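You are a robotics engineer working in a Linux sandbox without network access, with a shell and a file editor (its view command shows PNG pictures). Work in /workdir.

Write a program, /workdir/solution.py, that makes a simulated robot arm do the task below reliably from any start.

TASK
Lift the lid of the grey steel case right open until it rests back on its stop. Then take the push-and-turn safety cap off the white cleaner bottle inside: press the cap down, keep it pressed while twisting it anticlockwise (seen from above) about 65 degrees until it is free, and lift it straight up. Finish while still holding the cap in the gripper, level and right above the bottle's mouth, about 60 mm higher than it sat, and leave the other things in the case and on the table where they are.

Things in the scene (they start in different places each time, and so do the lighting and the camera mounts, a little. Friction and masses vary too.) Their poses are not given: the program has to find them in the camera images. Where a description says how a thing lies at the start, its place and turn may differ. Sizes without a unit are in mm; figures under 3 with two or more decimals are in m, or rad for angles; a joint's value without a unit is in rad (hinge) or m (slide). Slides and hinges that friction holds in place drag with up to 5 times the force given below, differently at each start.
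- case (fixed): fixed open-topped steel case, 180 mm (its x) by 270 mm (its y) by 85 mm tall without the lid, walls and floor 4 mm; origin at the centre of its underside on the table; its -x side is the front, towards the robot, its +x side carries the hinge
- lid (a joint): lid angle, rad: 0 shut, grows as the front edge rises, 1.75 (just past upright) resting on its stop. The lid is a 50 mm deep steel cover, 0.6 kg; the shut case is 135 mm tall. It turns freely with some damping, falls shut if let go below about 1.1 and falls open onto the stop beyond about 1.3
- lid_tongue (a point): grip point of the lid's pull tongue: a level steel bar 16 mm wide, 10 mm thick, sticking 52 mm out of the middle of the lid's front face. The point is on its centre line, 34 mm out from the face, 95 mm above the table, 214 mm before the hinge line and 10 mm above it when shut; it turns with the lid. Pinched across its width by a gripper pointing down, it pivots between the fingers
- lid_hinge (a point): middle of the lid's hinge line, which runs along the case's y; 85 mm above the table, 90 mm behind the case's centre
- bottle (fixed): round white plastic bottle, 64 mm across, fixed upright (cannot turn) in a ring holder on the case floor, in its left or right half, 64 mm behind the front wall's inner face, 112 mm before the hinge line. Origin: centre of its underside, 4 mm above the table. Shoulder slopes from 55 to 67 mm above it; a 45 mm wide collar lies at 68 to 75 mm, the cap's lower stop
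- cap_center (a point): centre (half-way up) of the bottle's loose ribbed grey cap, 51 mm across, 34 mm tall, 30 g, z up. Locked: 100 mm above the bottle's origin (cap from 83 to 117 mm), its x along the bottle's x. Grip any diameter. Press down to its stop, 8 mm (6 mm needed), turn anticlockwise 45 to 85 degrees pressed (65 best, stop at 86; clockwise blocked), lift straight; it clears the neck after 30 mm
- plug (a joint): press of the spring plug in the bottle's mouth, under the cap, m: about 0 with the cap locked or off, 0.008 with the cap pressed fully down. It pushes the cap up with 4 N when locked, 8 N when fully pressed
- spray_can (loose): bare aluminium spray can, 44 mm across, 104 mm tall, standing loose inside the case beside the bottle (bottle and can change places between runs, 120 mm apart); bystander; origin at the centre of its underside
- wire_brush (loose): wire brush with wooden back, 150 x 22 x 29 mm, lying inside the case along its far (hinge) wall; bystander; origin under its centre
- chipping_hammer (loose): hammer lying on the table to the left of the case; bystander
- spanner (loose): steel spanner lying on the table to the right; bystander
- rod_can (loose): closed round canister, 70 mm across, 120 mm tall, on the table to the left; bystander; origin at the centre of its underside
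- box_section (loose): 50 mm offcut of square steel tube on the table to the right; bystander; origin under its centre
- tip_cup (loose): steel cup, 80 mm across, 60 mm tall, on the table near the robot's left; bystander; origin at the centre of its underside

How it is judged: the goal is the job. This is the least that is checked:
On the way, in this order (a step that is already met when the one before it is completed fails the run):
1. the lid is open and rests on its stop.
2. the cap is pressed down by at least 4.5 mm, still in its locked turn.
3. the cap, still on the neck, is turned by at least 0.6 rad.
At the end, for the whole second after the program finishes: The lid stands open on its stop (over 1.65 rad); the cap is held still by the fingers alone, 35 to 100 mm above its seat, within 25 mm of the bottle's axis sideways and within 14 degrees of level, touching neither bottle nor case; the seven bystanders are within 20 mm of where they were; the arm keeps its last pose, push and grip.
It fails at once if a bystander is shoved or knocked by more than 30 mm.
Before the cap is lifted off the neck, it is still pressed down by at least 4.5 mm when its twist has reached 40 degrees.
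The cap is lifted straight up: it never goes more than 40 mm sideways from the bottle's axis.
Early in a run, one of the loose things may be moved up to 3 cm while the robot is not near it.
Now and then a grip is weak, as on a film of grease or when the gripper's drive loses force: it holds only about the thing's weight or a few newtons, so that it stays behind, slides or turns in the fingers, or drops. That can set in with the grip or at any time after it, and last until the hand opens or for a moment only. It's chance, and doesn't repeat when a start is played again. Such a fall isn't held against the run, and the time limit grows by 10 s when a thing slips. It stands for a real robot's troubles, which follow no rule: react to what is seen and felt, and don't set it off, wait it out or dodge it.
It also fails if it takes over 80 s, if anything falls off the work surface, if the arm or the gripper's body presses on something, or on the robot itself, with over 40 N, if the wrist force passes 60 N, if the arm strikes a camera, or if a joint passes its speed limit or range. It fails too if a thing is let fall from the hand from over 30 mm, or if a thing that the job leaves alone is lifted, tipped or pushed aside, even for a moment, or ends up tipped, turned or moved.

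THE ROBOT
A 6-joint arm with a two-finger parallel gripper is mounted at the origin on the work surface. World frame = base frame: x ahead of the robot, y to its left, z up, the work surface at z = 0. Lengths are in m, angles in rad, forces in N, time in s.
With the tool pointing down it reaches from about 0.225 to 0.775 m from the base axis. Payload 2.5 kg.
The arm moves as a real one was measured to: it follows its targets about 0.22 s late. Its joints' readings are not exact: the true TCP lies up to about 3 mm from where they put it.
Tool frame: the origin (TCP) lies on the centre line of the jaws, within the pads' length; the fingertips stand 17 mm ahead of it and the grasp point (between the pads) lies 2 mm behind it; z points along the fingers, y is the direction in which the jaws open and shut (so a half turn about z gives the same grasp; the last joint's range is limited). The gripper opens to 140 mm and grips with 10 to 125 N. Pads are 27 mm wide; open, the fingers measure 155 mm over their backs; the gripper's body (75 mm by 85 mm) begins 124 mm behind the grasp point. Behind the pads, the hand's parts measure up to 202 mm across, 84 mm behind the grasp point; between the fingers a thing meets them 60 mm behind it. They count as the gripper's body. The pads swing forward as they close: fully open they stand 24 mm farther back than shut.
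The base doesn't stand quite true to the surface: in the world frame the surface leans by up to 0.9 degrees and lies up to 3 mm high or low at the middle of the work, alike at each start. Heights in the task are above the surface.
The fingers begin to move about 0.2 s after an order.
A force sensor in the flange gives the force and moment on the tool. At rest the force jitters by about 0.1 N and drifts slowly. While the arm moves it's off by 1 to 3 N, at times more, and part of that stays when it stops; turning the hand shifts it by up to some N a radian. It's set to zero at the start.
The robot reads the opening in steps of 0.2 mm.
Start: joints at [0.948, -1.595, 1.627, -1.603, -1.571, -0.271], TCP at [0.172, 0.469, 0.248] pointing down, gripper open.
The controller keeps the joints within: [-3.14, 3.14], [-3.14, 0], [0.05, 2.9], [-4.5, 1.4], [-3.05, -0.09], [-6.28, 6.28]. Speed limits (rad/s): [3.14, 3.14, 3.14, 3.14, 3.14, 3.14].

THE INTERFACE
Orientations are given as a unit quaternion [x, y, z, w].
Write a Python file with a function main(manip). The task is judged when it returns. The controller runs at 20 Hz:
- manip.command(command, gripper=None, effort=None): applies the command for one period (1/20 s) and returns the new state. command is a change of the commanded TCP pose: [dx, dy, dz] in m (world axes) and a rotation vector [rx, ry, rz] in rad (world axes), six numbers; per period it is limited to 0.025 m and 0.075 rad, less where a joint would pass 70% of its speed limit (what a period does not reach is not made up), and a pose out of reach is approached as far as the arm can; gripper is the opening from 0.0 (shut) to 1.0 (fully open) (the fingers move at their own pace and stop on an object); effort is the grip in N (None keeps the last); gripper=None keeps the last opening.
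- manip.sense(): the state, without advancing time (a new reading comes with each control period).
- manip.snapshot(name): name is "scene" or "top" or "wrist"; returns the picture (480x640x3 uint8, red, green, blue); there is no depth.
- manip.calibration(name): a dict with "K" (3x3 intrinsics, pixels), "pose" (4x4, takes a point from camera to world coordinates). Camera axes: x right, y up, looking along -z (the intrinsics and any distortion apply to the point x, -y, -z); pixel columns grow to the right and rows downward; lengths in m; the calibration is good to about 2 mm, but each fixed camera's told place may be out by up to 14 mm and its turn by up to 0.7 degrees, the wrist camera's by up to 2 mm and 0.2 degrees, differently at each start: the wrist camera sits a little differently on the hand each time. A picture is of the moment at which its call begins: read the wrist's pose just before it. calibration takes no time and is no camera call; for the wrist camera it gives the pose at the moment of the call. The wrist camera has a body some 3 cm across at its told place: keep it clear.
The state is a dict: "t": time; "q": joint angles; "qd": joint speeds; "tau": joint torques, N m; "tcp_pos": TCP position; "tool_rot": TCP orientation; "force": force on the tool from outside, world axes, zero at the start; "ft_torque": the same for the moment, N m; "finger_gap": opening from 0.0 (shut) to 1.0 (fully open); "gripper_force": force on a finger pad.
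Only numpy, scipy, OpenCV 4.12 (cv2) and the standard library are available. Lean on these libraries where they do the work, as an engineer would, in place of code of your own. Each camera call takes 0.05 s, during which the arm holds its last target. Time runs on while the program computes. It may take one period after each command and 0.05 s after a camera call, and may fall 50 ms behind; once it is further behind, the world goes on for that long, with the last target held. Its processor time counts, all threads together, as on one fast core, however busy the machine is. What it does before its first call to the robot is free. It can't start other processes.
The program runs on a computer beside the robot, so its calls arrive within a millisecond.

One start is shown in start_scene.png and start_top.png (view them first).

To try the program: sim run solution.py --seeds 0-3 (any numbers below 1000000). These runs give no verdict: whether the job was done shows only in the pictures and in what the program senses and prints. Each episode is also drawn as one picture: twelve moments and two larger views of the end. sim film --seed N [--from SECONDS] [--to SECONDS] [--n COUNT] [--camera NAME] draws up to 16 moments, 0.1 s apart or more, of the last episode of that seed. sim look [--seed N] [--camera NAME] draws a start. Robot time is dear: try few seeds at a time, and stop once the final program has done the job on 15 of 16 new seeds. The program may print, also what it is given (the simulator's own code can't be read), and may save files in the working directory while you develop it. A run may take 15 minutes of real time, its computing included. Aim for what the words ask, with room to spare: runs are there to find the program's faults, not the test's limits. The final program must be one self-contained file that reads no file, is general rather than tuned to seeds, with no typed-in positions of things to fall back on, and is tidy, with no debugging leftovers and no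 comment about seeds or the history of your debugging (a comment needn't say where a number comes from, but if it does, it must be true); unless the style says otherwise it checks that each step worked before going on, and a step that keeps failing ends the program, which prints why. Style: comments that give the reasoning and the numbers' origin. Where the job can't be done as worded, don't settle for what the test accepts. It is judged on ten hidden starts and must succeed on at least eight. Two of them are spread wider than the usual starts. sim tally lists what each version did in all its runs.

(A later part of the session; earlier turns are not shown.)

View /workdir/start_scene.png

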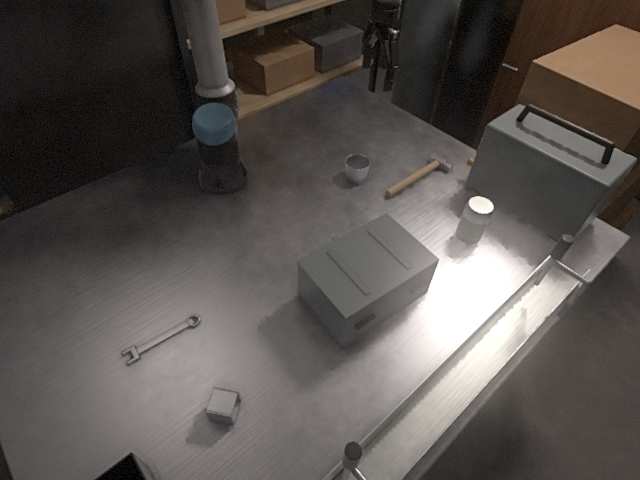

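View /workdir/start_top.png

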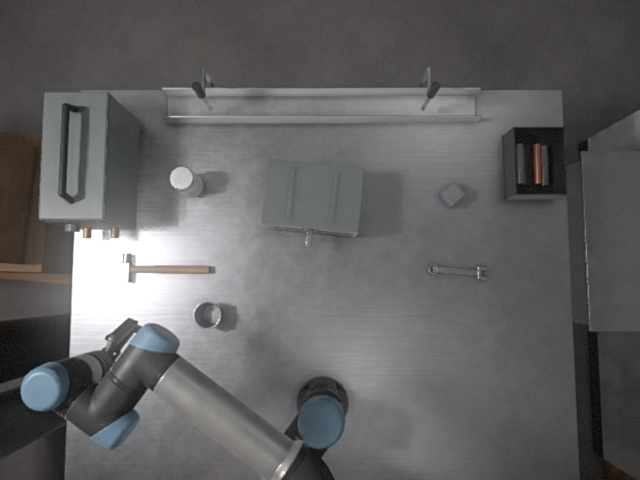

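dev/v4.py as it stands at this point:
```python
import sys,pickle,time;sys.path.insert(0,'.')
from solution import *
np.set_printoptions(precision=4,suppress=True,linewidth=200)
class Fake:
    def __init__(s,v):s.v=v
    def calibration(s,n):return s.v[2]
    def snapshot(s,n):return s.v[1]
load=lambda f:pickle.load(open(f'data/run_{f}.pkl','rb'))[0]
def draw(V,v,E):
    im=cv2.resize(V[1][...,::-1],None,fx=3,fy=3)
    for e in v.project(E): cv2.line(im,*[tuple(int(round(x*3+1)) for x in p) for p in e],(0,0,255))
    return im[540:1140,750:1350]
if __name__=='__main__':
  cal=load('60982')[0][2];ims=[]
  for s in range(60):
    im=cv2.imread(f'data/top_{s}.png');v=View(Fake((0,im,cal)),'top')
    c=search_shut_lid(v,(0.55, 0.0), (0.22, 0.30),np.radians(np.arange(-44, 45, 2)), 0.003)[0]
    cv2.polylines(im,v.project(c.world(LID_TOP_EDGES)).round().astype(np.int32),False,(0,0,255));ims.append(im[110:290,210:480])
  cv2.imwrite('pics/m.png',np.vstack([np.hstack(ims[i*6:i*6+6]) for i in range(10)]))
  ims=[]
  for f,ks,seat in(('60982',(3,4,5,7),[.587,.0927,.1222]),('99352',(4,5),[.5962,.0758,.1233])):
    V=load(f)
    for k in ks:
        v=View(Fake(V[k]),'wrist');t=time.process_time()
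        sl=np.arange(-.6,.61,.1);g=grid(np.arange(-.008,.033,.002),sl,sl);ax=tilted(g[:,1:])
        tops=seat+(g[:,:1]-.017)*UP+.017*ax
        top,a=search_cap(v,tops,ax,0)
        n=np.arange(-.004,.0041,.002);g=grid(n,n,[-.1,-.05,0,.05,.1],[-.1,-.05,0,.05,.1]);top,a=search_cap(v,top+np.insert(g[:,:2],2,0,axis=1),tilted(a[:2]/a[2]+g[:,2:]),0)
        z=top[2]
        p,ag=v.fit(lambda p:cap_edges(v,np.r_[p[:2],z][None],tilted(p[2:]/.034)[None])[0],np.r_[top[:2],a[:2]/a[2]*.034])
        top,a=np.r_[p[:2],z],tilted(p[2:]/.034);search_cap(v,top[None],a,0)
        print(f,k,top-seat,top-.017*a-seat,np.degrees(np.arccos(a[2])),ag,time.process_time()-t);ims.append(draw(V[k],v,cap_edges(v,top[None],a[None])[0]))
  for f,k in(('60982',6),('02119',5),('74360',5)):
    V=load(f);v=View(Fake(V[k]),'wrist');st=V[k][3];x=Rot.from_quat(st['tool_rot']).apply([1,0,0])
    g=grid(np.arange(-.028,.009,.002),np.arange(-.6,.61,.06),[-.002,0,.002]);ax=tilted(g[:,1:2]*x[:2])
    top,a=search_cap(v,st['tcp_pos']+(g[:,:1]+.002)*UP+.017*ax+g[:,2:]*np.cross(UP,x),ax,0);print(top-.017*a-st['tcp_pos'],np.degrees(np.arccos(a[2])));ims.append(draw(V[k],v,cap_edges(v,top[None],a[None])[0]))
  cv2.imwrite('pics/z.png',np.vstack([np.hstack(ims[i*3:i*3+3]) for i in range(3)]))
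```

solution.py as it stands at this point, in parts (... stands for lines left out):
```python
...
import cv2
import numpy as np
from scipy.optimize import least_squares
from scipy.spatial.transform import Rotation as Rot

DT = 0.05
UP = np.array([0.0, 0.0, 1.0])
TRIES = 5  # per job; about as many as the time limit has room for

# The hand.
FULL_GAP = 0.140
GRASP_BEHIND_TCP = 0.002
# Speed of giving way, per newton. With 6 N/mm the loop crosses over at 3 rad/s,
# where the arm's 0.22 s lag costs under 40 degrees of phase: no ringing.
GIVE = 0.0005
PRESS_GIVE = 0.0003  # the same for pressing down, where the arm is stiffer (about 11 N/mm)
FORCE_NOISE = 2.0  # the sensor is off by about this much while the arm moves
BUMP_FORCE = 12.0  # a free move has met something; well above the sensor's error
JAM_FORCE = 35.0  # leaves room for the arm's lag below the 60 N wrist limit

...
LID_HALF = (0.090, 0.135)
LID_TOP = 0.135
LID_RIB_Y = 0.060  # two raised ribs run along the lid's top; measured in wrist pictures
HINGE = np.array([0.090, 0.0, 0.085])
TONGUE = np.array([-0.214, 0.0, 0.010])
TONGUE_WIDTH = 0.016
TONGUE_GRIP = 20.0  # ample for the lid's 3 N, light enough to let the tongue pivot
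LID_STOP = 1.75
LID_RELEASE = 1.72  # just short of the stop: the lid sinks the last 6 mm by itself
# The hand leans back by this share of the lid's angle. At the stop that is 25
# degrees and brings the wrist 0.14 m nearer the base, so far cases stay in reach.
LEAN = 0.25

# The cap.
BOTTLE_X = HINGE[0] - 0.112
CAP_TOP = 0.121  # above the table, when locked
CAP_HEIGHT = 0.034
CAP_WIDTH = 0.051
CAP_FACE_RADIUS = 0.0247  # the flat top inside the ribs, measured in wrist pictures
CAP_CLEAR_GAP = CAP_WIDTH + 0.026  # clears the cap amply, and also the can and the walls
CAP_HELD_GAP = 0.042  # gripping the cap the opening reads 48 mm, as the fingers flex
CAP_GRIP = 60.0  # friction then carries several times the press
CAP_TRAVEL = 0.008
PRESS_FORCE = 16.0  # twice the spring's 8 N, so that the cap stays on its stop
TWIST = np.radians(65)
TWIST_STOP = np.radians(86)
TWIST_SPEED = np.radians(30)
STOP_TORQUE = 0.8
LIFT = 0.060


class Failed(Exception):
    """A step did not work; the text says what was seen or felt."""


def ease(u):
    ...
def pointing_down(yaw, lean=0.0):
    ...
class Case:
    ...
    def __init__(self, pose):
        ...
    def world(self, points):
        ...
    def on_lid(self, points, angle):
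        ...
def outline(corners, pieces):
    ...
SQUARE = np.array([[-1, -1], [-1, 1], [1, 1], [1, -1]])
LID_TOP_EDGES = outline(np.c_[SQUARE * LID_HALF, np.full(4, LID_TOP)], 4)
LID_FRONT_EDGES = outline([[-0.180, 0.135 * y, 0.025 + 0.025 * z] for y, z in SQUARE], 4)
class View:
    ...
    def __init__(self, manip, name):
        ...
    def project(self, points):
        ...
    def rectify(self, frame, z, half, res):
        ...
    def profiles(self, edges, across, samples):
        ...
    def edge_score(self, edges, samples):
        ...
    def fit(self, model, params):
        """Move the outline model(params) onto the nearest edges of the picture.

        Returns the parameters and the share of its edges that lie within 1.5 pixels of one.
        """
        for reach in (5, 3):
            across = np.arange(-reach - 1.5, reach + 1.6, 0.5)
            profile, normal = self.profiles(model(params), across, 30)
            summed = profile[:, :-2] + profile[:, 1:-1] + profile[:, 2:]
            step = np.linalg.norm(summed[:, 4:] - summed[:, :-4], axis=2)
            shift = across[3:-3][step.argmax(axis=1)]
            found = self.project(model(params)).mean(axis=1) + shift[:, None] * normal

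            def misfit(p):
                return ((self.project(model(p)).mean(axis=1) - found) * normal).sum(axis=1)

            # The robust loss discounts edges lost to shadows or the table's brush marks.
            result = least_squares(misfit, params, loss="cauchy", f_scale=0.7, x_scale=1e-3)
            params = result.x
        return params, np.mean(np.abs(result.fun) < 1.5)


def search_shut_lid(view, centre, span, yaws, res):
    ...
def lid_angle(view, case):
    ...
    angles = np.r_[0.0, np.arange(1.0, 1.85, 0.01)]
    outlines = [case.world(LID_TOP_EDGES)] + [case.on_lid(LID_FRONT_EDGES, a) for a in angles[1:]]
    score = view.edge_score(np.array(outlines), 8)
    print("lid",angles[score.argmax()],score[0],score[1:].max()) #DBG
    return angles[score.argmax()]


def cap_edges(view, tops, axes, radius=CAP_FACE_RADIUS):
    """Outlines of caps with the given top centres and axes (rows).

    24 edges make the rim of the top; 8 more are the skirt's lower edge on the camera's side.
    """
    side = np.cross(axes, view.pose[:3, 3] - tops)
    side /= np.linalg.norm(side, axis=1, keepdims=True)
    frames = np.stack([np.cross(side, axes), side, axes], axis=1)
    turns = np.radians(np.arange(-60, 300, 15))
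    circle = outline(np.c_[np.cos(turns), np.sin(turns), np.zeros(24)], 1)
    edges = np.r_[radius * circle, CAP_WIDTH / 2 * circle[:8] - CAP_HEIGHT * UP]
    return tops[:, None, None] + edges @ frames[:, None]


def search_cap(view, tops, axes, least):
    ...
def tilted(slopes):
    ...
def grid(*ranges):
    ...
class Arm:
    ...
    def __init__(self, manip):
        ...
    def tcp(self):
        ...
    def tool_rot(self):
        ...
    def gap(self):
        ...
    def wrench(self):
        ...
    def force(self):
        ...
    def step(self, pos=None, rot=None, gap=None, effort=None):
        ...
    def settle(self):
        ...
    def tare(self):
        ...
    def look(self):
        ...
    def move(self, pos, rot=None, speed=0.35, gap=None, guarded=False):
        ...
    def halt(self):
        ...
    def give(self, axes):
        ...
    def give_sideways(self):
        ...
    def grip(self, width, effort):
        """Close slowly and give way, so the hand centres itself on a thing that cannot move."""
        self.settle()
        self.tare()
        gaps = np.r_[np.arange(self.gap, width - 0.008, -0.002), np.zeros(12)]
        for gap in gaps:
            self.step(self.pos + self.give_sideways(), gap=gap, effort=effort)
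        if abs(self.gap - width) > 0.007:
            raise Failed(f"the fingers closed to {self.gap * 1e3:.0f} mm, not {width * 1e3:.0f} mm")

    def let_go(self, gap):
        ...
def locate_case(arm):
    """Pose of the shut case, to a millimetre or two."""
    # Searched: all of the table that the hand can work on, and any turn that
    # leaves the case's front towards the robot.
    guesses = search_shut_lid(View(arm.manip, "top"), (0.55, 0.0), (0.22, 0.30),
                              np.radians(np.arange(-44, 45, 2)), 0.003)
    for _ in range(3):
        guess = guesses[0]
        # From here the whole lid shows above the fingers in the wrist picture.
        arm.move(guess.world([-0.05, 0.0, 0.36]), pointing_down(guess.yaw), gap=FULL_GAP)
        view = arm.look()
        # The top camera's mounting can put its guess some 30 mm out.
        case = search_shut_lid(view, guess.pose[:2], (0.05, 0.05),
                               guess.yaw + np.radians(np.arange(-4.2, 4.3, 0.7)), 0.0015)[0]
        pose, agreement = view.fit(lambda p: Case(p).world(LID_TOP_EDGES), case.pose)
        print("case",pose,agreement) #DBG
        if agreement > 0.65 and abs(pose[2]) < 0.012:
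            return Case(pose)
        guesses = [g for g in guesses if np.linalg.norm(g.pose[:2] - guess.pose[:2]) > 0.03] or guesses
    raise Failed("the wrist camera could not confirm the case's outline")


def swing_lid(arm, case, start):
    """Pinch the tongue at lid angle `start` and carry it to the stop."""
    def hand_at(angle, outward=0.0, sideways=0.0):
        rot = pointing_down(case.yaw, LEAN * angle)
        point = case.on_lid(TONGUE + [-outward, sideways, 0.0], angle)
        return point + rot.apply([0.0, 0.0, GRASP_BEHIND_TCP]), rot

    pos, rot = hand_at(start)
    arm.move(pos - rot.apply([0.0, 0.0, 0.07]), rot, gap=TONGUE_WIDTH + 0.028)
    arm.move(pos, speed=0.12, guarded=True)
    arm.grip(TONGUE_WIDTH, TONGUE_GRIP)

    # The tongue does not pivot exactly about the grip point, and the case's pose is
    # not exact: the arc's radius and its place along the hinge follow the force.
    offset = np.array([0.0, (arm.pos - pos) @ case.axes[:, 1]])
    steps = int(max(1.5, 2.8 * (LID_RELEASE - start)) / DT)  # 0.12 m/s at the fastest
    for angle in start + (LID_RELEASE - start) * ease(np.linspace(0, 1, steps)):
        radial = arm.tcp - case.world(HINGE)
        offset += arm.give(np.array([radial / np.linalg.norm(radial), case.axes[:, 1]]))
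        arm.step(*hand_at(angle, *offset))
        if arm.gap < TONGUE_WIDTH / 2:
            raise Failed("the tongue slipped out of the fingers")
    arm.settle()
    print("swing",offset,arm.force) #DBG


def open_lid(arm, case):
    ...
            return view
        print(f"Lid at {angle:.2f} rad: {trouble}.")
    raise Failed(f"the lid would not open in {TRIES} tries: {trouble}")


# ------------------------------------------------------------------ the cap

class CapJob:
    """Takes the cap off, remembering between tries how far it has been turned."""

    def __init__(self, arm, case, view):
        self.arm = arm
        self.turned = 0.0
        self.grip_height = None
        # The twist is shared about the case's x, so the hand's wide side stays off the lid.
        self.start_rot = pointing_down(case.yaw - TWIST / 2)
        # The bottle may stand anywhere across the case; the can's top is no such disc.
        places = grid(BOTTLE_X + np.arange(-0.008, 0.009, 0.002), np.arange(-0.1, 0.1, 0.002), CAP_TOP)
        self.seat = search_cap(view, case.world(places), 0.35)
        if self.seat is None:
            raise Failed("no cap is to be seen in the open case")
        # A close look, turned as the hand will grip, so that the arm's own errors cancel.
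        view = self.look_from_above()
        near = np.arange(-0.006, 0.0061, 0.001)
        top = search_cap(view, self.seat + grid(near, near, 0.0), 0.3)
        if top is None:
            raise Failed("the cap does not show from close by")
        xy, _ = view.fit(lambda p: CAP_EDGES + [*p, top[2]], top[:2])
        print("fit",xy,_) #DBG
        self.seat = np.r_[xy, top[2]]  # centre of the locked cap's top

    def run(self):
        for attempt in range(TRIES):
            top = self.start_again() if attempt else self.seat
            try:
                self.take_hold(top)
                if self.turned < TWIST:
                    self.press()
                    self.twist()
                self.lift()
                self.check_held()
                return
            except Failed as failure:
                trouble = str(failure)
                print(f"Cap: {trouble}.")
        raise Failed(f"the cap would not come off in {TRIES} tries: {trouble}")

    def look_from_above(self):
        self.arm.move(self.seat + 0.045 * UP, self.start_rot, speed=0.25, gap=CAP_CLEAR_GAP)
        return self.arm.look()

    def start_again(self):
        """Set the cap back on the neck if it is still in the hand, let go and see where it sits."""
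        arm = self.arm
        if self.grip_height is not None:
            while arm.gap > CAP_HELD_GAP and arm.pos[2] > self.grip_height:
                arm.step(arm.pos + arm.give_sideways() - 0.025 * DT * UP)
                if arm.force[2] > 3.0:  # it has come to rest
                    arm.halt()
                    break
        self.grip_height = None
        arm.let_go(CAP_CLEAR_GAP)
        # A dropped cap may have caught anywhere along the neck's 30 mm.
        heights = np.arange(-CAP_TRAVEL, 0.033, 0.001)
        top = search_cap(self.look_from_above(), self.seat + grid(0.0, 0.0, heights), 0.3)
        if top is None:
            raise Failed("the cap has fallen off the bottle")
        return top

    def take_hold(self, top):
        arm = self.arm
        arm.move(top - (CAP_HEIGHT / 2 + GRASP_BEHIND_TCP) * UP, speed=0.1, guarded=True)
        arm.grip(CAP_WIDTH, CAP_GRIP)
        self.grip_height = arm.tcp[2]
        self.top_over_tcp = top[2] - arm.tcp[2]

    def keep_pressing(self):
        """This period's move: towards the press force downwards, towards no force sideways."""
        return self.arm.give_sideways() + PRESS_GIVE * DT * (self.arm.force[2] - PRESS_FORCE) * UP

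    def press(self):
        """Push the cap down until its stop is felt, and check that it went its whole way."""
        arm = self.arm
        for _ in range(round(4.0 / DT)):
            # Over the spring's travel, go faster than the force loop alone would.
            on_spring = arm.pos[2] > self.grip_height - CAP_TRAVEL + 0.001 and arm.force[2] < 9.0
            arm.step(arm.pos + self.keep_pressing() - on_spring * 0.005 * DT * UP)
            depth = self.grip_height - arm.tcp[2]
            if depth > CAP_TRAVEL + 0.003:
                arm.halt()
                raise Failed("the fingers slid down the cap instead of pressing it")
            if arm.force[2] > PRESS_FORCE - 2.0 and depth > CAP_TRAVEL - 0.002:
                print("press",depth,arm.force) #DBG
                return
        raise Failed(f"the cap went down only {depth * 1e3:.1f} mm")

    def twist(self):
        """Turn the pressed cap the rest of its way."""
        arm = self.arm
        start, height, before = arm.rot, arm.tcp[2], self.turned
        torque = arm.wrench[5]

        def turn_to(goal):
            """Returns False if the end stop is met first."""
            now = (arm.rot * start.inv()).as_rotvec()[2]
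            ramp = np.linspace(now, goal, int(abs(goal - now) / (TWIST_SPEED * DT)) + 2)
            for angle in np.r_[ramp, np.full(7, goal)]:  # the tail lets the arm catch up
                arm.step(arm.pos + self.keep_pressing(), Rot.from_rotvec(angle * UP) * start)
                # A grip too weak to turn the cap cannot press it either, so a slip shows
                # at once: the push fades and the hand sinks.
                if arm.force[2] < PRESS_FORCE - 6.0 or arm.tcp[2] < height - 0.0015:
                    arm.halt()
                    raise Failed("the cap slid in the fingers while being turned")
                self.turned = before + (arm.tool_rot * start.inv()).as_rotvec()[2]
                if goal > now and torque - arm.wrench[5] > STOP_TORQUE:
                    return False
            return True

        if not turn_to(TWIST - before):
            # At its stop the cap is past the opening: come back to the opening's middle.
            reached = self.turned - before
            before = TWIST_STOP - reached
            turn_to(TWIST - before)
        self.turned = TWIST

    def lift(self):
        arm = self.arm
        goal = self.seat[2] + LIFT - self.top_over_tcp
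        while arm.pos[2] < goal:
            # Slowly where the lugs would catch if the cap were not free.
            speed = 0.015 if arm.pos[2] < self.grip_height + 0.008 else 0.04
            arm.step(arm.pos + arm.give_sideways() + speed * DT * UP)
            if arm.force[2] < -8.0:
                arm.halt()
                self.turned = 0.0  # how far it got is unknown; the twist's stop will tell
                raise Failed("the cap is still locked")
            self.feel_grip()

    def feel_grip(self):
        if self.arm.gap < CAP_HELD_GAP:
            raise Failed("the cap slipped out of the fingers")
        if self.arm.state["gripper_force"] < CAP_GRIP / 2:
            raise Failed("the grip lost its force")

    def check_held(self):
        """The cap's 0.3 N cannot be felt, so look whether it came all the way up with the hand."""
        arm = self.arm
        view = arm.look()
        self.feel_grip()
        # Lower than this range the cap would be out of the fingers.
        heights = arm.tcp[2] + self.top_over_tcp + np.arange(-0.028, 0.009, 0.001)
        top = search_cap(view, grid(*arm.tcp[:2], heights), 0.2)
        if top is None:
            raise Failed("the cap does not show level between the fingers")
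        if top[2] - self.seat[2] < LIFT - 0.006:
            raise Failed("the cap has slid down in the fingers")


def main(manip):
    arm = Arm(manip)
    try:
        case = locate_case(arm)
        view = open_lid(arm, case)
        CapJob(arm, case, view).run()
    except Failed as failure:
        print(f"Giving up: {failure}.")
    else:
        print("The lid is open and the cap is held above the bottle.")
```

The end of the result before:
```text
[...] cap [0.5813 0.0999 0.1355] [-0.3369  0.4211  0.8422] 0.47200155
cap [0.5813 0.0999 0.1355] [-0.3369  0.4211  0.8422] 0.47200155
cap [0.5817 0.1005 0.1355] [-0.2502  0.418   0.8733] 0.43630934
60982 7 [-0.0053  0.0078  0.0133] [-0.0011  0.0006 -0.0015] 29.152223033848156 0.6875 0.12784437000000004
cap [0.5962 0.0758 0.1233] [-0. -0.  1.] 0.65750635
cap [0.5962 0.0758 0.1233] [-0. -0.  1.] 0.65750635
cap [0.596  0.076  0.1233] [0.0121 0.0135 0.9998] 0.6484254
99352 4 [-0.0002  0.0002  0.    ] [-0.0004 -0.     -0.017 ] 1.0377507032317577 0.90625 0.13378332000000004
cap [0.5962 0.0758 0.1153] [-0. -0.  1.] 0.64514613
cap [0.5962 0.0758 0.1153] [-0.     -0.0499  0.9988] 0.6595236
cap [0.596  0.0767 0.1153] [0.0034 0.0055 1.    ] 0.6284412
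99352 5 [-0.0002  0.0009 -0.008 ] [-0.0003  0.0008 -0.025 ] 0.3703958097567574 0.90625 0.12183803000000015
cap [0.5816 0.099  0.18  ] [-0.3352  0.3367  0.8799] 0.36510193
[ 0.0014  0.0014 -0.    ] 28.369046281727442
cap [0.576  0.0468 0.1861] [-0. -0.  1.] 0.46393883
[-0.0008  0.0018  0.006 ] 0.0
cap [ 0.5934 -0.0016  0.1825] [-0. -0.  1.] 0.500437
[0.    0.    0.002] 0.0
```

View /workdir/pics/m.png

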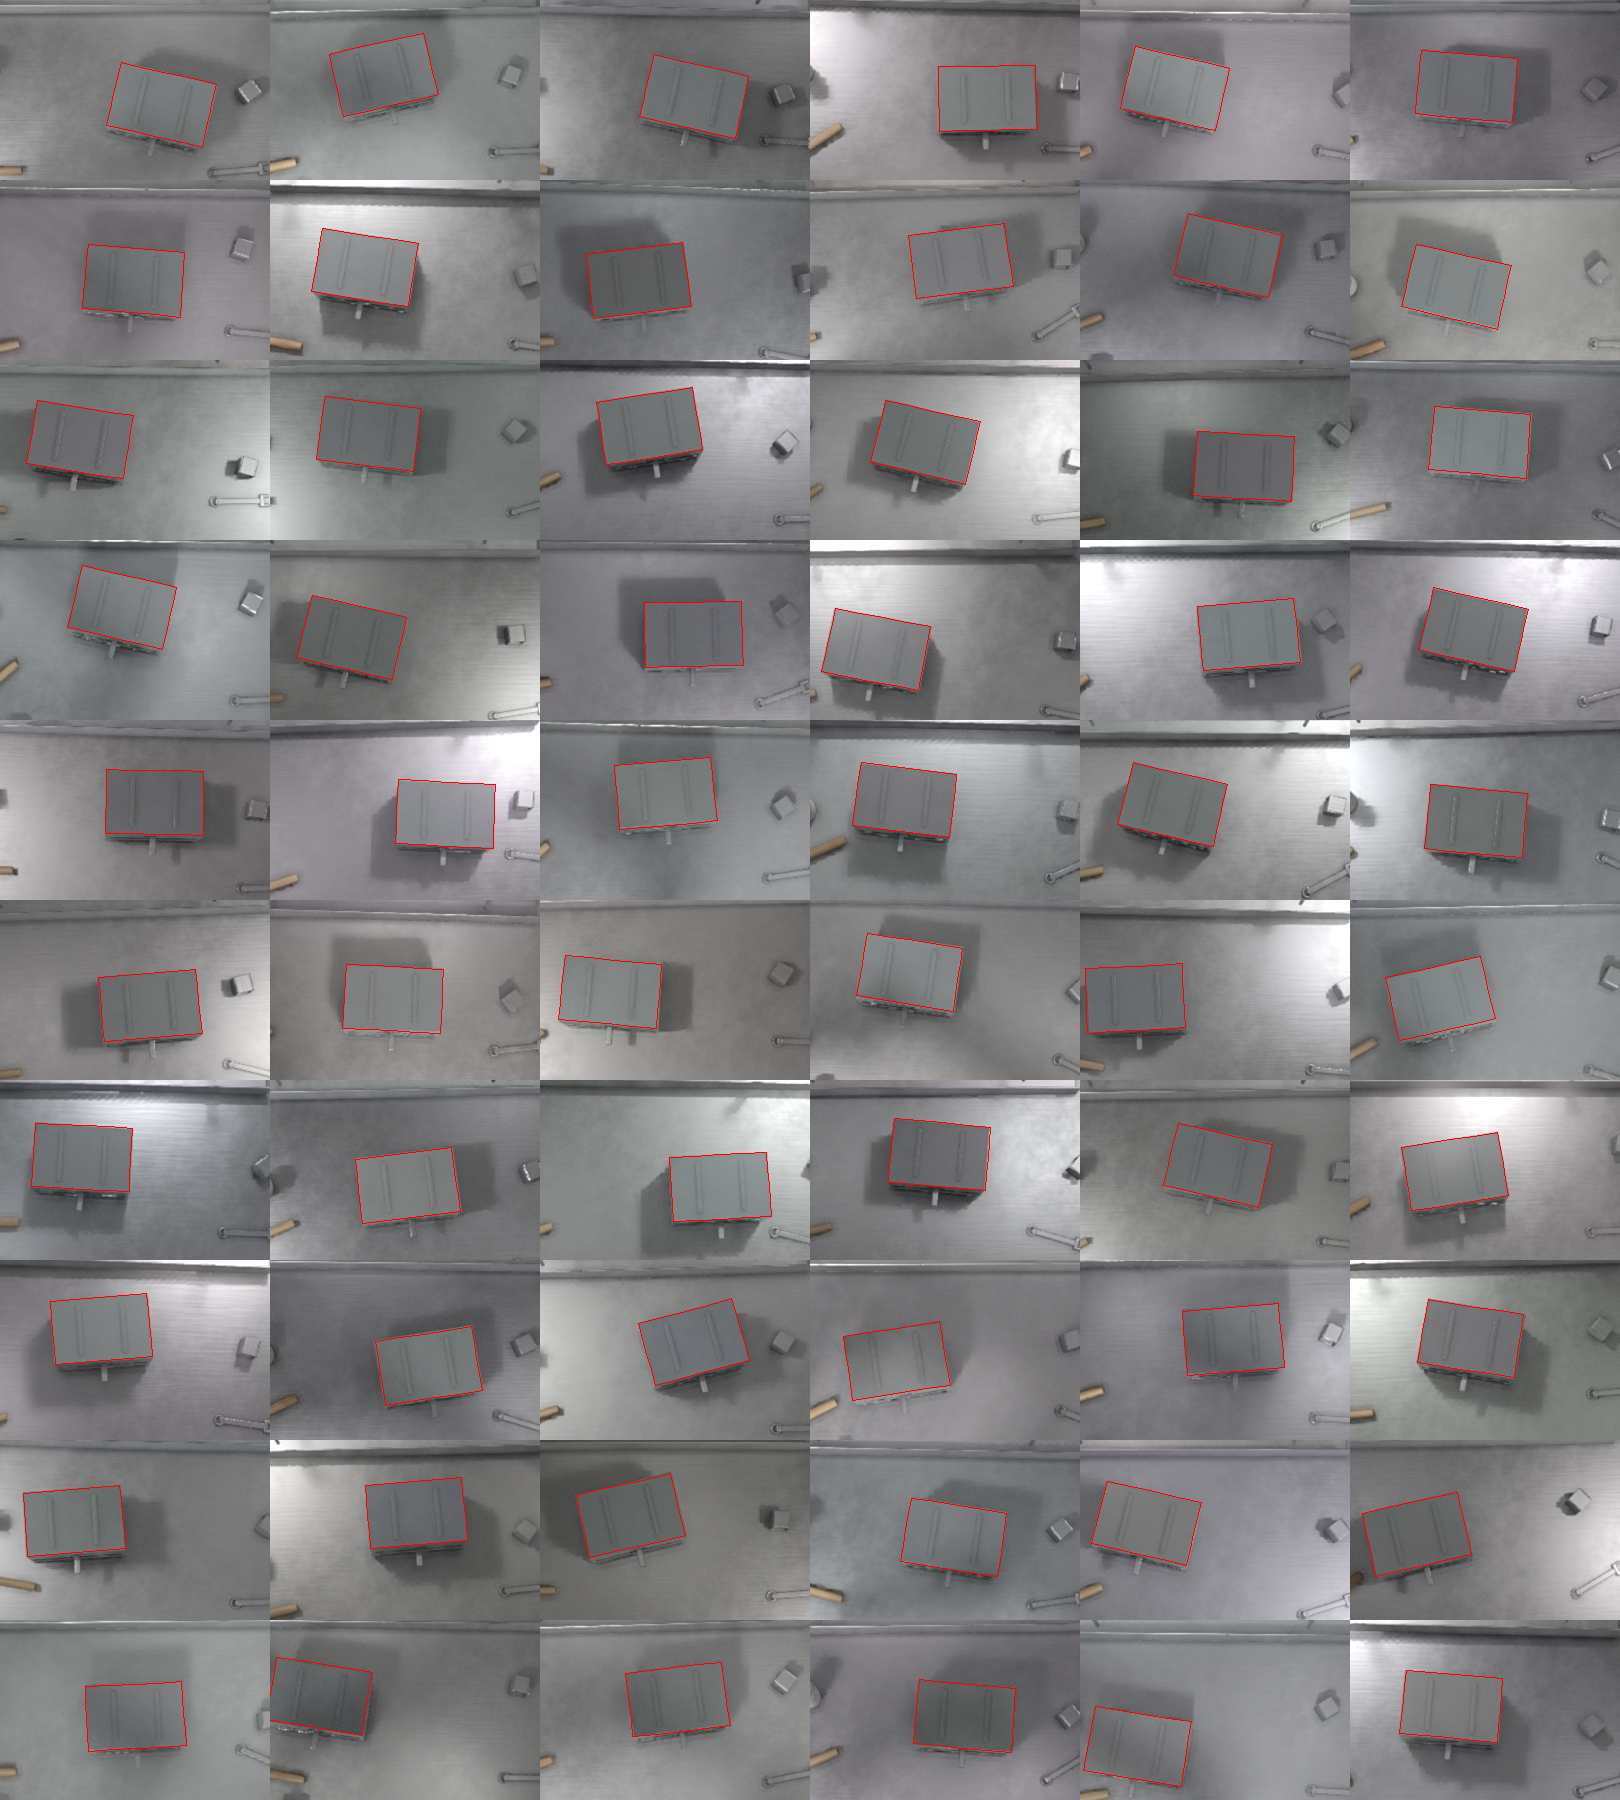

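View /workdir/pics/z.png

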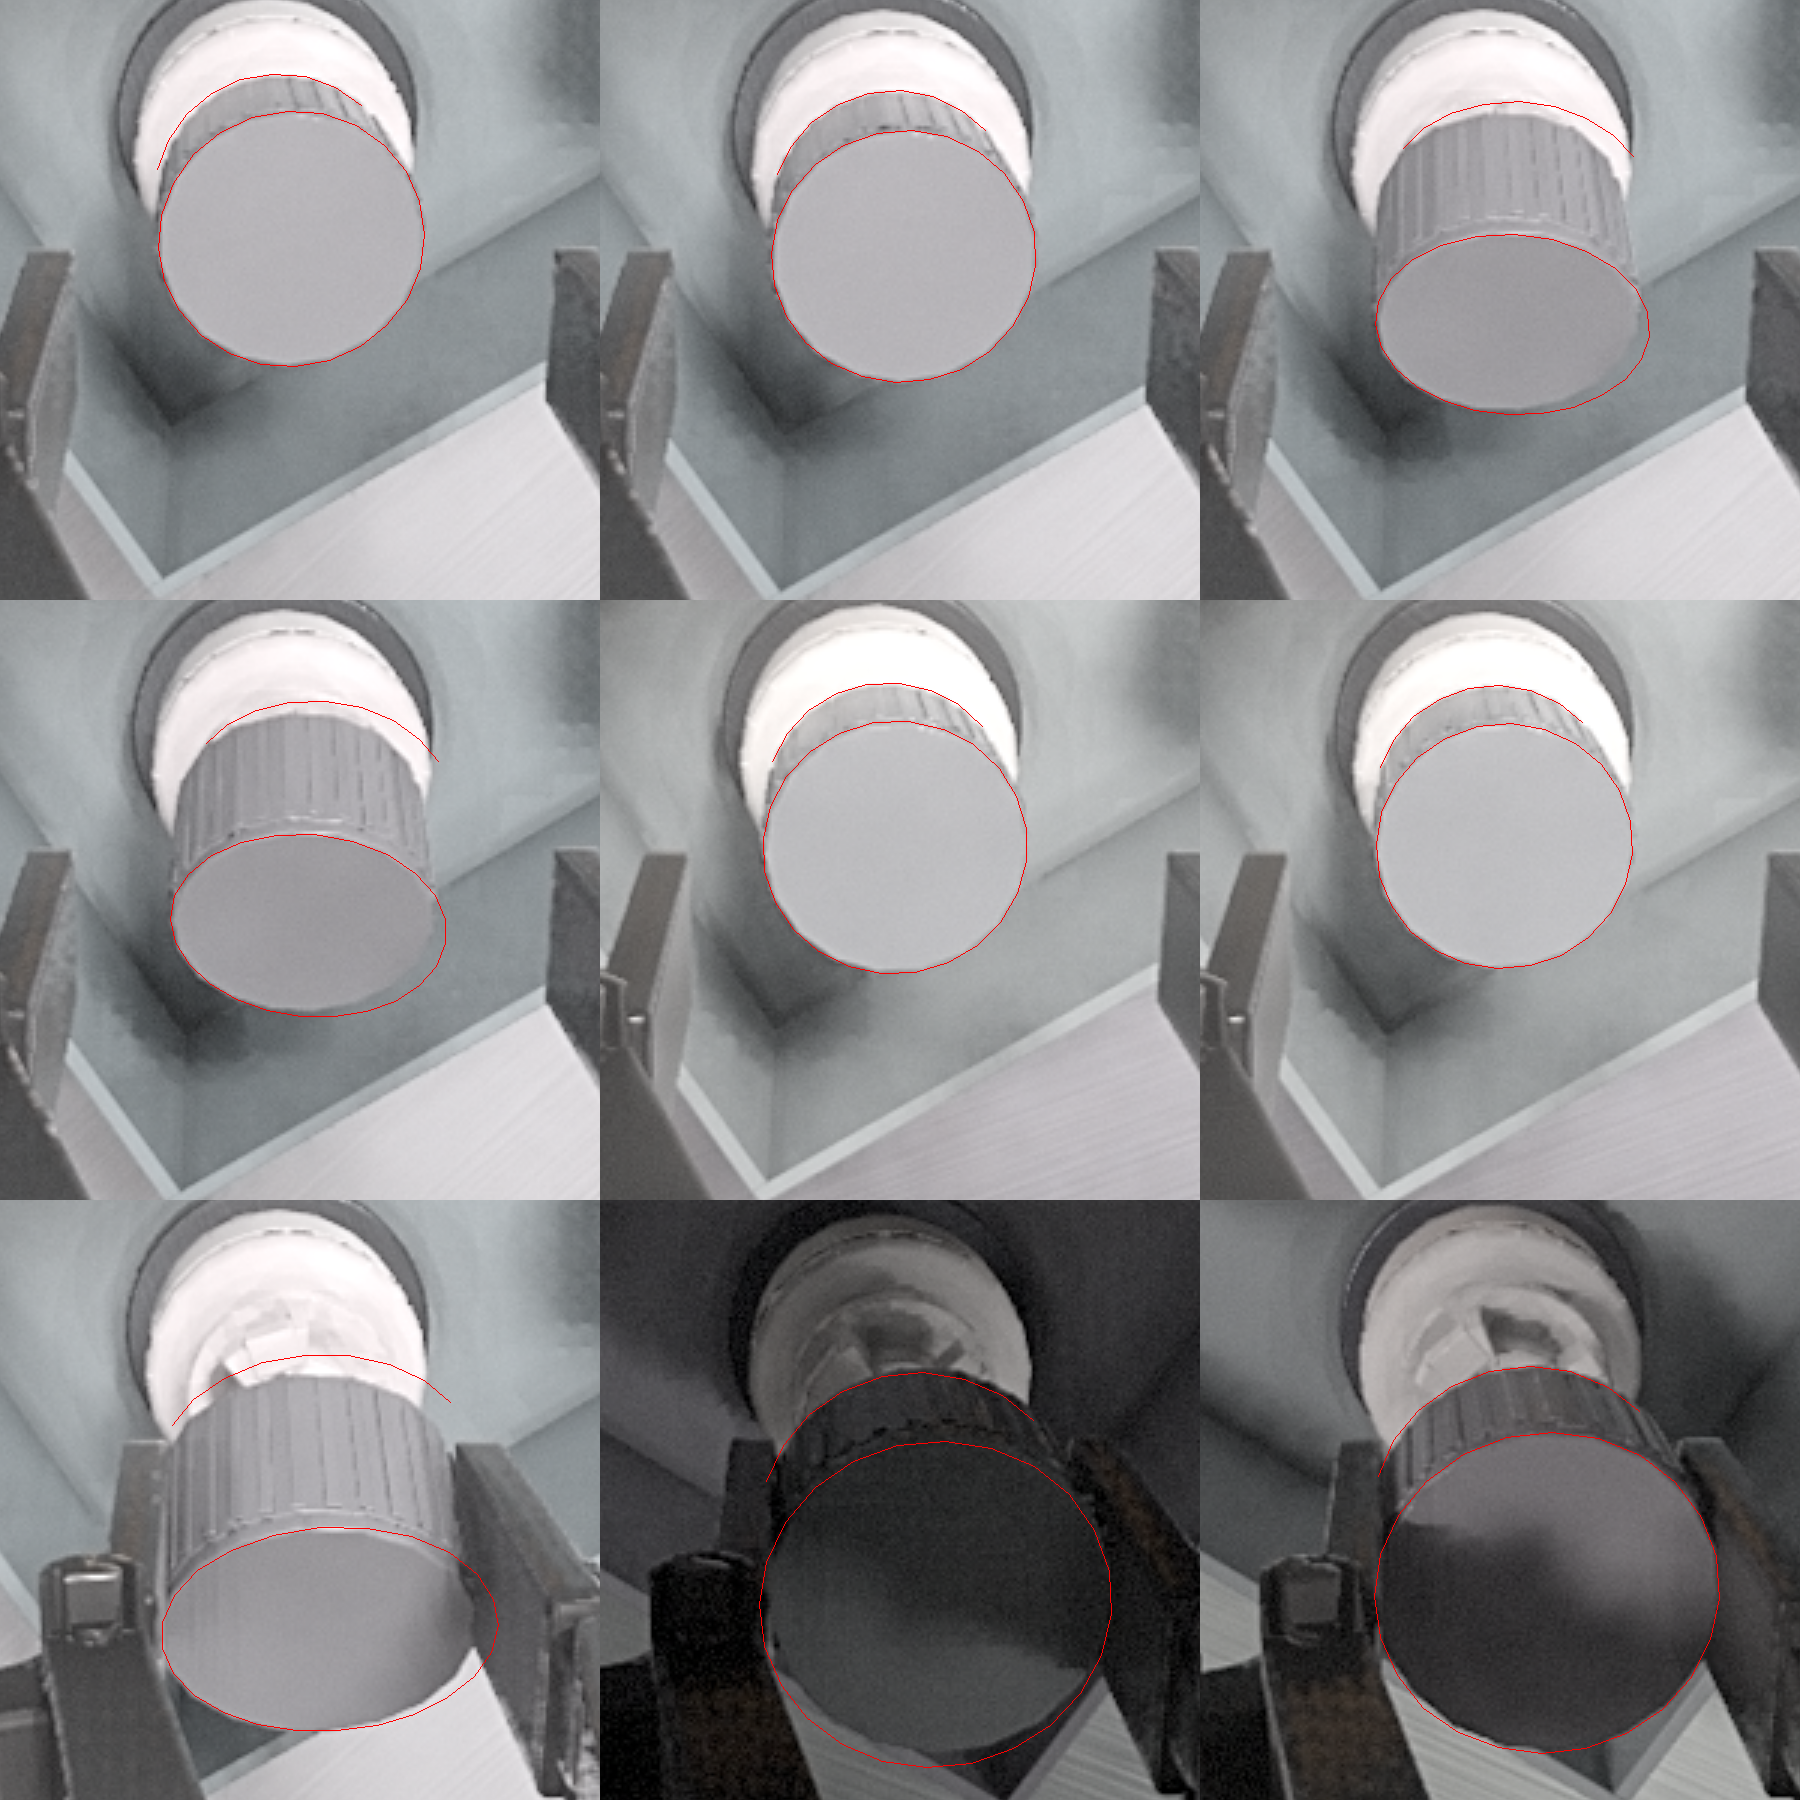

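```bash
cd /workdir; python3 - <<'E'
s=open('solution.py').read()
def rep(a,b):
    global s
    assert s.count(a)==1,a
    s=s.replace(a,b)
a=s.index('def cap_edges');b=s.index('def grid(')
s=s[:a]+'''def cap_axis(cap):
    """A cap's pose is five numbers: its centre, then the slope of its axis in x and y."""
    axis = np.insert(cap[..., 3:], 2, 1.0, axis=-1)
    return axis / np.linalg.norm(axis, axis=-1, keepdims=True)


def cap_tilt(cap):
    return np.arctan(np.linalg.norm(cap[3:]))


def cap_edges(view, cap, radius=CAP_FACE_RADIUS):
    """24 edges round the cap's top, then 8 along its skirt's lower edge on the camera's side."""
    centre, axis = cap[..., :3], cap_axis(cap)
    side = np.cross(axis, view.pose[:3, 3] - centre)
    side /= np.linalg.norm(side, axis=-1, keepdims=True)
    frame = np.stack([np.cross(side, axis), side, axis], axis=-2)
    turns = np.radians(np.arange(-60, 300, 15))
    circle = outline(np.c_[np.cos(turns), np.sin(turns), np.zeros(24)], 1)
    half = CAP_HEIGHT / 2 * UP
    edges = np.r_[radius * circle + half, CAP_WIDTH / 2 * circle[:8] - half]
    return centre[..., None, None, :] + edges @ frame[..., None, :, :]


def search_cap(view, caps, least, complaint):
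    """The one of the poses `caps` that best fits the picture; fails if it scores under `least`.

    The cap is a sharp outline round a blank face. In wrist pictures it scored about 0.65
    on the bottle, 0.45 cocked or in the fingers' shade, and other places about 0.25.
    """
    face = cap_edges(view, caps, 0.75 * CAP_FACE_RADIUS)[:, :24:2]
    score = view.edge_score(cap_edges(view, caps), 3) - view.edge_score(face, 3)
    print("cap",caps[score.argmax()],score.max()) #DBG
    if score.max() < least:
        raise Failed(complaint)
    return caps[score.argmax()]


'''+s[b:]
rep('''        """Move the outline model(params) onto the nearest edges of the picture.

        Returns the parameters and the share of its edges that lie within 1.5 pixels of one.
        """
        for reach in (5, 3):''','''        """The parameters that put the outline model(params) onto the nearest edges."""
        for reach in (6, 4, 3):''')
rep('''            result = least_squares(misfit, params, loss="cauchy", f_scale=0.7, x_scale=1e-3)
            params = result.x
        return params, np.mean(np.abs(result.fun) < 1.5)''','''            params = least_squares(misfit, params, loss="cauchy", f_scale=0.7, x_scale="jac").x
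        return params''')
a=s.index('    for _ in range(3):\n        guess');b=s.index('def swing_lid')
s=s[:a]+'''    guess = guesses[0]
    for _ in range(TRIES):
        # From here the whole lid shows above the fingers in the wrist picture.
        arm.move(guess.world([-0.05, 0.0, 0.36]), pointing_down(guess.yaw), gap=FULL_GAP)
        view = arm.look()
        # The top camera's mounting can put its guess some 30 mm out.
        rough = search_shut_lid(view, guess.pose[:2], (0.06, 0.06),
                                guess.yaw + np.radians(np.arange(-4.9, 5.0, 0.7)), 0.0015)[0]
        case = Case(view.fit(lambda p: Case(p).world(LID_TOP_EDGES), rough.pose))
        print("case",case.pose,view.edge_score(case.world(LID_TOP_EDGES), 20),case.pose-guess.pose) #DBG
        # A true fit shows its outline and stands on the table, which is known to some 6 mm.
        if view.edge_score(case.world(LID_TOP_EDGES), 20) > 0.45 and abs(case.pose[2]) < 0.012:
            if np.linalg.norm(case.pose[:2] - guess.pose[:2]) < 0.035:
                return case
            guess = case  # part of the lid may have been out of the picture: look again
        else:
            others = [g for g in guesses if np.linalg.norm(g.pose[:2] - guess.pose[:2]) > 0.02]
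            guesses = others or guesses
            guess = guesses[0]
    raise Failed("the wrist camera could not confirm the case's outline")


'''+s[b:]
rep("CAP_TOP = 0.121  # above the table, when locked","CAP_SEAT = 0.104  # height of the locked cap's centre above the table")
rep('''        gaps = np.r_[np.arange(self.gap, width - 0.008, -0.002), np.zeros(12)]
''','''        # Stopping short of shut keeps the fingers from snapping at a thing that slips out.
        shut = width - SQUEEZE
        gaps = np.r_[np.arange(self.gap, shut, -0.002), np.full(10, shut)]
''')
rep('''GRASP_BEHIND_TCP = 0.002
''','''GRASP_BEHIND_TCP = 0.002
SQUEEZE = 0.014  # the fingers are sent this far inside a thing's width
''')
rep("CAP_HELD_GAP = 0.042","CAP_HELD_GAP = 0.043")
rep("STOP_TORQUE = 0.8\n","STOP_TORQUE = 0.8  # N m; measured: about 0.1 while turning freely, over 2 against the stop\nCOCKED = np.radians(10)  # a cap tilted further than this does not count as level\n")
a=s.index('class CapJob');b=s.index('def main(')
s=s[:a]+'''class CapJob:
    """Takes the cap off, remembering between tries how far it has been turned."""

    def __init__(self, arm, case, view):
        self.arm, self.case = arm, case
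        self.turned = 0.0
        self.untouched = True  # never yet twisted
        self.grip_height = None  # of the TCP when it gripped; None while the hand is empty
        self.cap_over_tcp = 0.0
        # The twist is shared about the case's x, so the hand's wide side stays off the lid.
        self.start_rot = pointing_down(case.yaw - TWIST / 2)

        # The bottle may stand anywhere across the case; the can's top is no such disc.
        places = grid(BOTTLE_X + np.arange(-0.008, 0.009, 0.002), np.arange(-0.1, 0.1, 0.002), CAP_SEAT)
        caps = np.pad(case.world(places), ((0, 0), (0, 2)))
        self.seat = search_cap(view, caps, 0.35, "no cap is to be seen in the open case")
        # A close look, turned as the hand will grip, so that the arm's own errors cancel.
        view = self.look_from_above()
        near = np.arange(-0.009, 0.0091, 0.001)
        rough = search_cap(view, self.seat + grid(near, near, 0, 0, 0), 0.3,
                           "the cap does not show from close by")
        xy = view.fit(lambda p: cap_edges(view, np.r_[p, rough[2:]]), rough[:2])
        self.seat = np.r_[xy, rough[2:]]  # pose of the locked cap
        print("fit",self.seat) #DBG

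    def run(self):
        for attempt in range(TRIES):
            cap = self.start_again() if attempt else self.seat
            try:
                end_rot = self.take_hold(cap)
                # Only a free cap can sit cocked. The opening reaches 20 degrees either way.
                if end_rot is None and abs(self.turned - TWIST) > np.radians(5):
                    self.press()
                    self.twist()
                self.lift(end_rot)
                self.check_held()
                return
            except Failed as failure:
                trouble = str(failure)
                print(f"Cap: {trouble}.")
        raise Failed(f"the cap would not come off in {TRIES} tries: {trouble}")

    def look_from_above(self):
        self.arm.move(self.seat[:3] + 0.062 * UP, self.start_rot, speed=0.25, gap=CAP_CLEAR_GAP)
        return self.arm.look()

    def start_again(self):
        """Set the cap back on the neck if it is still in the hand, let go and see how it sits."""
        arm = self.arm
        if self.grip_height is not None:
            while arm.gap > CAP_HELD_GAP and arm.pos[2] > self.grip_height:
                arm.step(arm.pos + arm.give_sideways() - 0.025 * DT * UP)
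                if arm.force[2] > 3.0:  # it has come to rest
                    arm.halt()
                    break
        self.grip_height = None
        arm.let_go(CAP_CLEAR_GAP)
        view = self.look_from_above()
        # Part-turned, the cap stays low; dropped, it may hang cocked anywhere up the 30 mm neck.
        slopes = np.arange(-0.7, 0.71, 0.1)
        caps = self.seat + grid(0, 0, np.arange(-CAP_TRAVEL, 0.033, 0.002), slopes, slopes)
        cap = search_cap(view, caps, 0.3, "the cap has fallen off the bottle")
        if cap_tilt(cap) < COCKED:
            return np.r_[cap[:3], 0.0, 0.0]
        cap = view.fit(lambda p: cap_edges(view, p), cap)
        print("cocked",cap-self.seat) #DBG
        return cap

    def take_hold(self, cap):
        """Grip the cap. For a cocked one, returns the hand's orientation that will make it level."""
        arm = self.arm
        rot, end_rot = self.start_rot, None
        if cap_tilt(cap) > 0:
            # The hand tilts with the cap, but never towards the lid: it then grips the
            # cap askew between the pads and leans back afterwards.
            towards_lid = np.arctan(cap[3:] @ self.case.axes[:2, 0])
            end_rot = pointing_down(self.case.yaw, max(0.0, towards_lid))
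            rot = Rot.align_vectors([cap_axis(cap)], [UP])[0] * end_rot
            arm.move(cap[:3] - rot.apply([0.0, 0.0, 0.055]), rot, guarded=True)
        arm.move(cap[:3] + rot.apply([0.0, 0.0, GRASP_BEHIND_TCP]), speed=0.1, guarded=True)
        arm.grip(CAP_WIDTH, CAP_GRIP)
        self.grip_height = arm.tcp[2]
        self.cap_over_tcp = cap[2] - arm.tcp[2]
        return end_rot

    def keep_pressing(self):
        """This period's move: towards the press force downwards, towards no force sideways."""
        return self.arm.give_sideways() + PRESS_GIVE * DT * (self.arm.force[2] - PRESS_FORCE) * UP

    def press(self):
        """Push the cap down until its stop is felt, and check that it went its whole way."""
        arm = self.arm
        # A part-turned cap is already held part of the way down by its track.
        needed = 0.006 if self.untouched else 0.0
        for _ in range(round(4.0 / DT)):
            # Over the spring's travel, go faster than the force loop alone would.
            on_spring = self.grip_height - arm.pos[2] < needed + 0.001 and arm.force[2] < 9.0
            arm.step(arm.pos + self.keep_pressing() - on_spring * 0.005 * DT * UP)
            depth = self.grip_height - arm.tcp[2]
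            if depth > CAP_TRAVEL + 0.003:
                arm.halt()
                raise Failed("the fingers slid down the cap instead of pressing it")
            if arm.force[2] > PRESS_FORCE - 2.0 and depth > needed:
                # The stop tells the cap's height better than a picture does.
                self.cap_over_tcp = self.seat[2] - CAP_TRAVEL - arm.tcp[2]
                print("press",depth,arm.force) #DBG
                return
        raise Failed(f"the cap went down only {depth * 1e3:.1f} mm")

    def twist(self):
        """Turn the pressed cap to the middle of its opening."""
        self.untouched = False
        if not self.turn_pressed():
            self.turn_pressed()  # back from the end stop, which lies past the opening

    def turn_pressed(self):
        """Turn from `turned` to TWIST, pressing all the while; False if the end stop comes first."""
        arm = self.arm
        start, height, torque, before = arm.tool_rot, arm.tcp[2], arm.wrench[5], self.turned
        lead, goal = (arm.rot * start.inv()).as_rotvec()[2], TWIST - before
        ramp = np.linspace(lead, goal, int(abs(goal - lead) / (TWIST_SPEED * DT)) + 2)
        base = Rot.from_rotvec(-lead * UP) * arm.rot
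        for angle in np.r_[ramp[1:], np.full(7, goal)]:  # the tail lets the arm catch up
            arm.step(arm.pos + self.keep_pressing(), Rot.from_rotvec(angle * UP) * base)
            # A grip too weak to turn the cap cannot press it either, so a slip shows at
            # once: the push falls below the spring's 8 N, or the hand sinks.
            if arm.force[2] < 8.0 or arm.tcp[2] < height - 0.0015:
                arm.halt()
                raise Failed("the cap slid in the fingers while being turned")
            self.turned = min(before + (arm.tool_rot * start.inv()).as_rotvec()[2], TWIST_STOP)
            if goal > 0 and torque - arm.wrench[5] > STOP_TORQUE:
                self.turned = TWIST_STOP
                return False
        return True

    def lift(self, end_rot):
        """Straight up; a cap gripped cocked is then levelled and centred over the mouth."""
        arm = self.arm
        goal = self.seat[2] + LIFT - self.cap_over_tcp
        while arm.pos[2] < goal:
            # Slowly where the lugs would catch if the cap were not free.
            speed = 0.015 if arm.pos[2] < self.grip_height + 0.008 else 0.04
            arm.step(arm.pos + arm.give_sideways() + speed * DT * UP)
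            if arm.force[2] < -8.0:
                arm.halt()
                self.turned = 0.0  # how far it got is unknown; the twist's end stop will tell
                raise Failed("the cap is still locked")
            self.feel_grip()
        if end_rot is not None:
            arm.move(np.r_[self.seat[:2], goal], end_rot)

    def feel_grip(self):
        if self.arm.gap < CAP_HELD_GAP:
            raise Failed("the cap slipped out of the fingers")
        if self.arm.state["gripper_force"] < CAP_GRIP / 2:
            raise Failed("the grip lost its force")

    def check_held(self):
        """The cap's 0.3 N cannot be felt, so look whether it is up, level and still."""
        arm = self.arm
        view = arm.look()
        self.feel_grip()
        # Between the pads the cap can slide and pivot about the jaws' line. It may
        # also seem 2 mm to either side, by the camera's mounting.
        jaws = arm.tool_rot.apply([0.0, 1.0, 0.0])
        freedoms = np.array([[*UP, 0, 0], [0, 0, 0, jaws[1], -jaws[0]], [*jaws, 0, 0]])
        moves = grid(np.arange(-0.028, 0.009, 0.002), np.arange(-0.6, 0.61, 0.06), [-0.002, 0, 0.002])
        caps = np.r_[arm.tcp + self.cap_over_tcp * UP, 0.0, 0.0] + moves @ freedoms
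        cap = search_cap(view, caps, 0.2, "the cap does not show between the fingers")
        if cap[2] - self.seat[2] < LIFT - 0.010:  # this view tells heights to about 4 mm
            raise Failed("the cap has slid down in the fingers")
        if cap_tilt(cap) > COCKED:
            raise Failed("the cap has pivoted in the fingers")

        # At which height does the same outline show in a second picture, 0.3 s later?
        for _ in range(5):
            arm.step()
        later = arm.look()
        drops = np.arange(-0.002, 0.0101, 0.0005)
        across = np.arange(-4.0, 4.1)
        before, _ = view.profiles(cap_edges(view, cap), across, 8)
        after, _ = later.profiles(cap_edges(view, cap - np.outer(drops, freedoms[0])), across, 8)
        print("drop",drops[((after - before) ** 2).sum(axis=(1, 2, 3)).argmin()],cap[2]-self.seat[2]) #DBG
        if drops[((after - before) ** 2).sum(axis=(1, 2, 3)).argmin()] > 0.0007:
            raise Failed("the cap is sliding in the fingers")
        self.feel_grip()


'''+s[b:]
open('solution.py','w').write(s)
E
cat > dev/v5.py <<'E'
from v4 import *
ims=[]
V=load('60982');seat=np.array([.587,.0927,.1052,0,0])
for k in(4,5,7):
    view=View(Fake(V[k]),'wrist');t=time.process_time()
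    slopes = np.arange(-0.7, 0.71, 0.1)
    caps = seat + grid(0, 0, np.arange(-CAP_TRAVEL, 0.033, 0.002), slopes, slopes)
    cap = search_cap(view, caps, 0.3, "")
    cap = view.fit(lambda p: cap_edges(view, p), cap);search_cap(view,cap[None],0,'')
    print(cap-seat,np.degrees(cap_tilt(cap)),time.process_time()-t);ims.append(draw(V[k],view,cap_edges(view,cap)))
cv2.imwrite('pics/z.png',np.hstack(ims))
E
python3 dev/v5.py
```

View /workdir/pics/z.png

```text
cap [ 0.587   0.0927  0.1052 -0.     -0.    ] 0.65404654
cap [ 0.5876  0.0939  0.104   0.0031 -0.003 ] 0.70968497
[ 0.0006  0.0012 -0.0012  0.0031 -0.003 ] 0.24735594593661844 0.1961553199999999
cap [ 0.587   0.0927  0.1192 -0.4     0.5   ] 0.4810626
cap [ 0.5822  0.098   0.1037 -0.3379  0.3703] 0.6309164
[-0.0048  0.0053 -0.0015 -0.3379  0.3703] 26.62586762654044 0.1516474699999999
cap [ 0.587   0.0927  0.1212 -0.4     0.5   ] 0.47200155
cap [ 0.5826  0.0983  0.1041 -0.308   0.3892] 0.6621151
[-0.0044  0.0056 -0.0011 -0.308   0.3892] 26.396672726536714 0.1585568100000001
```

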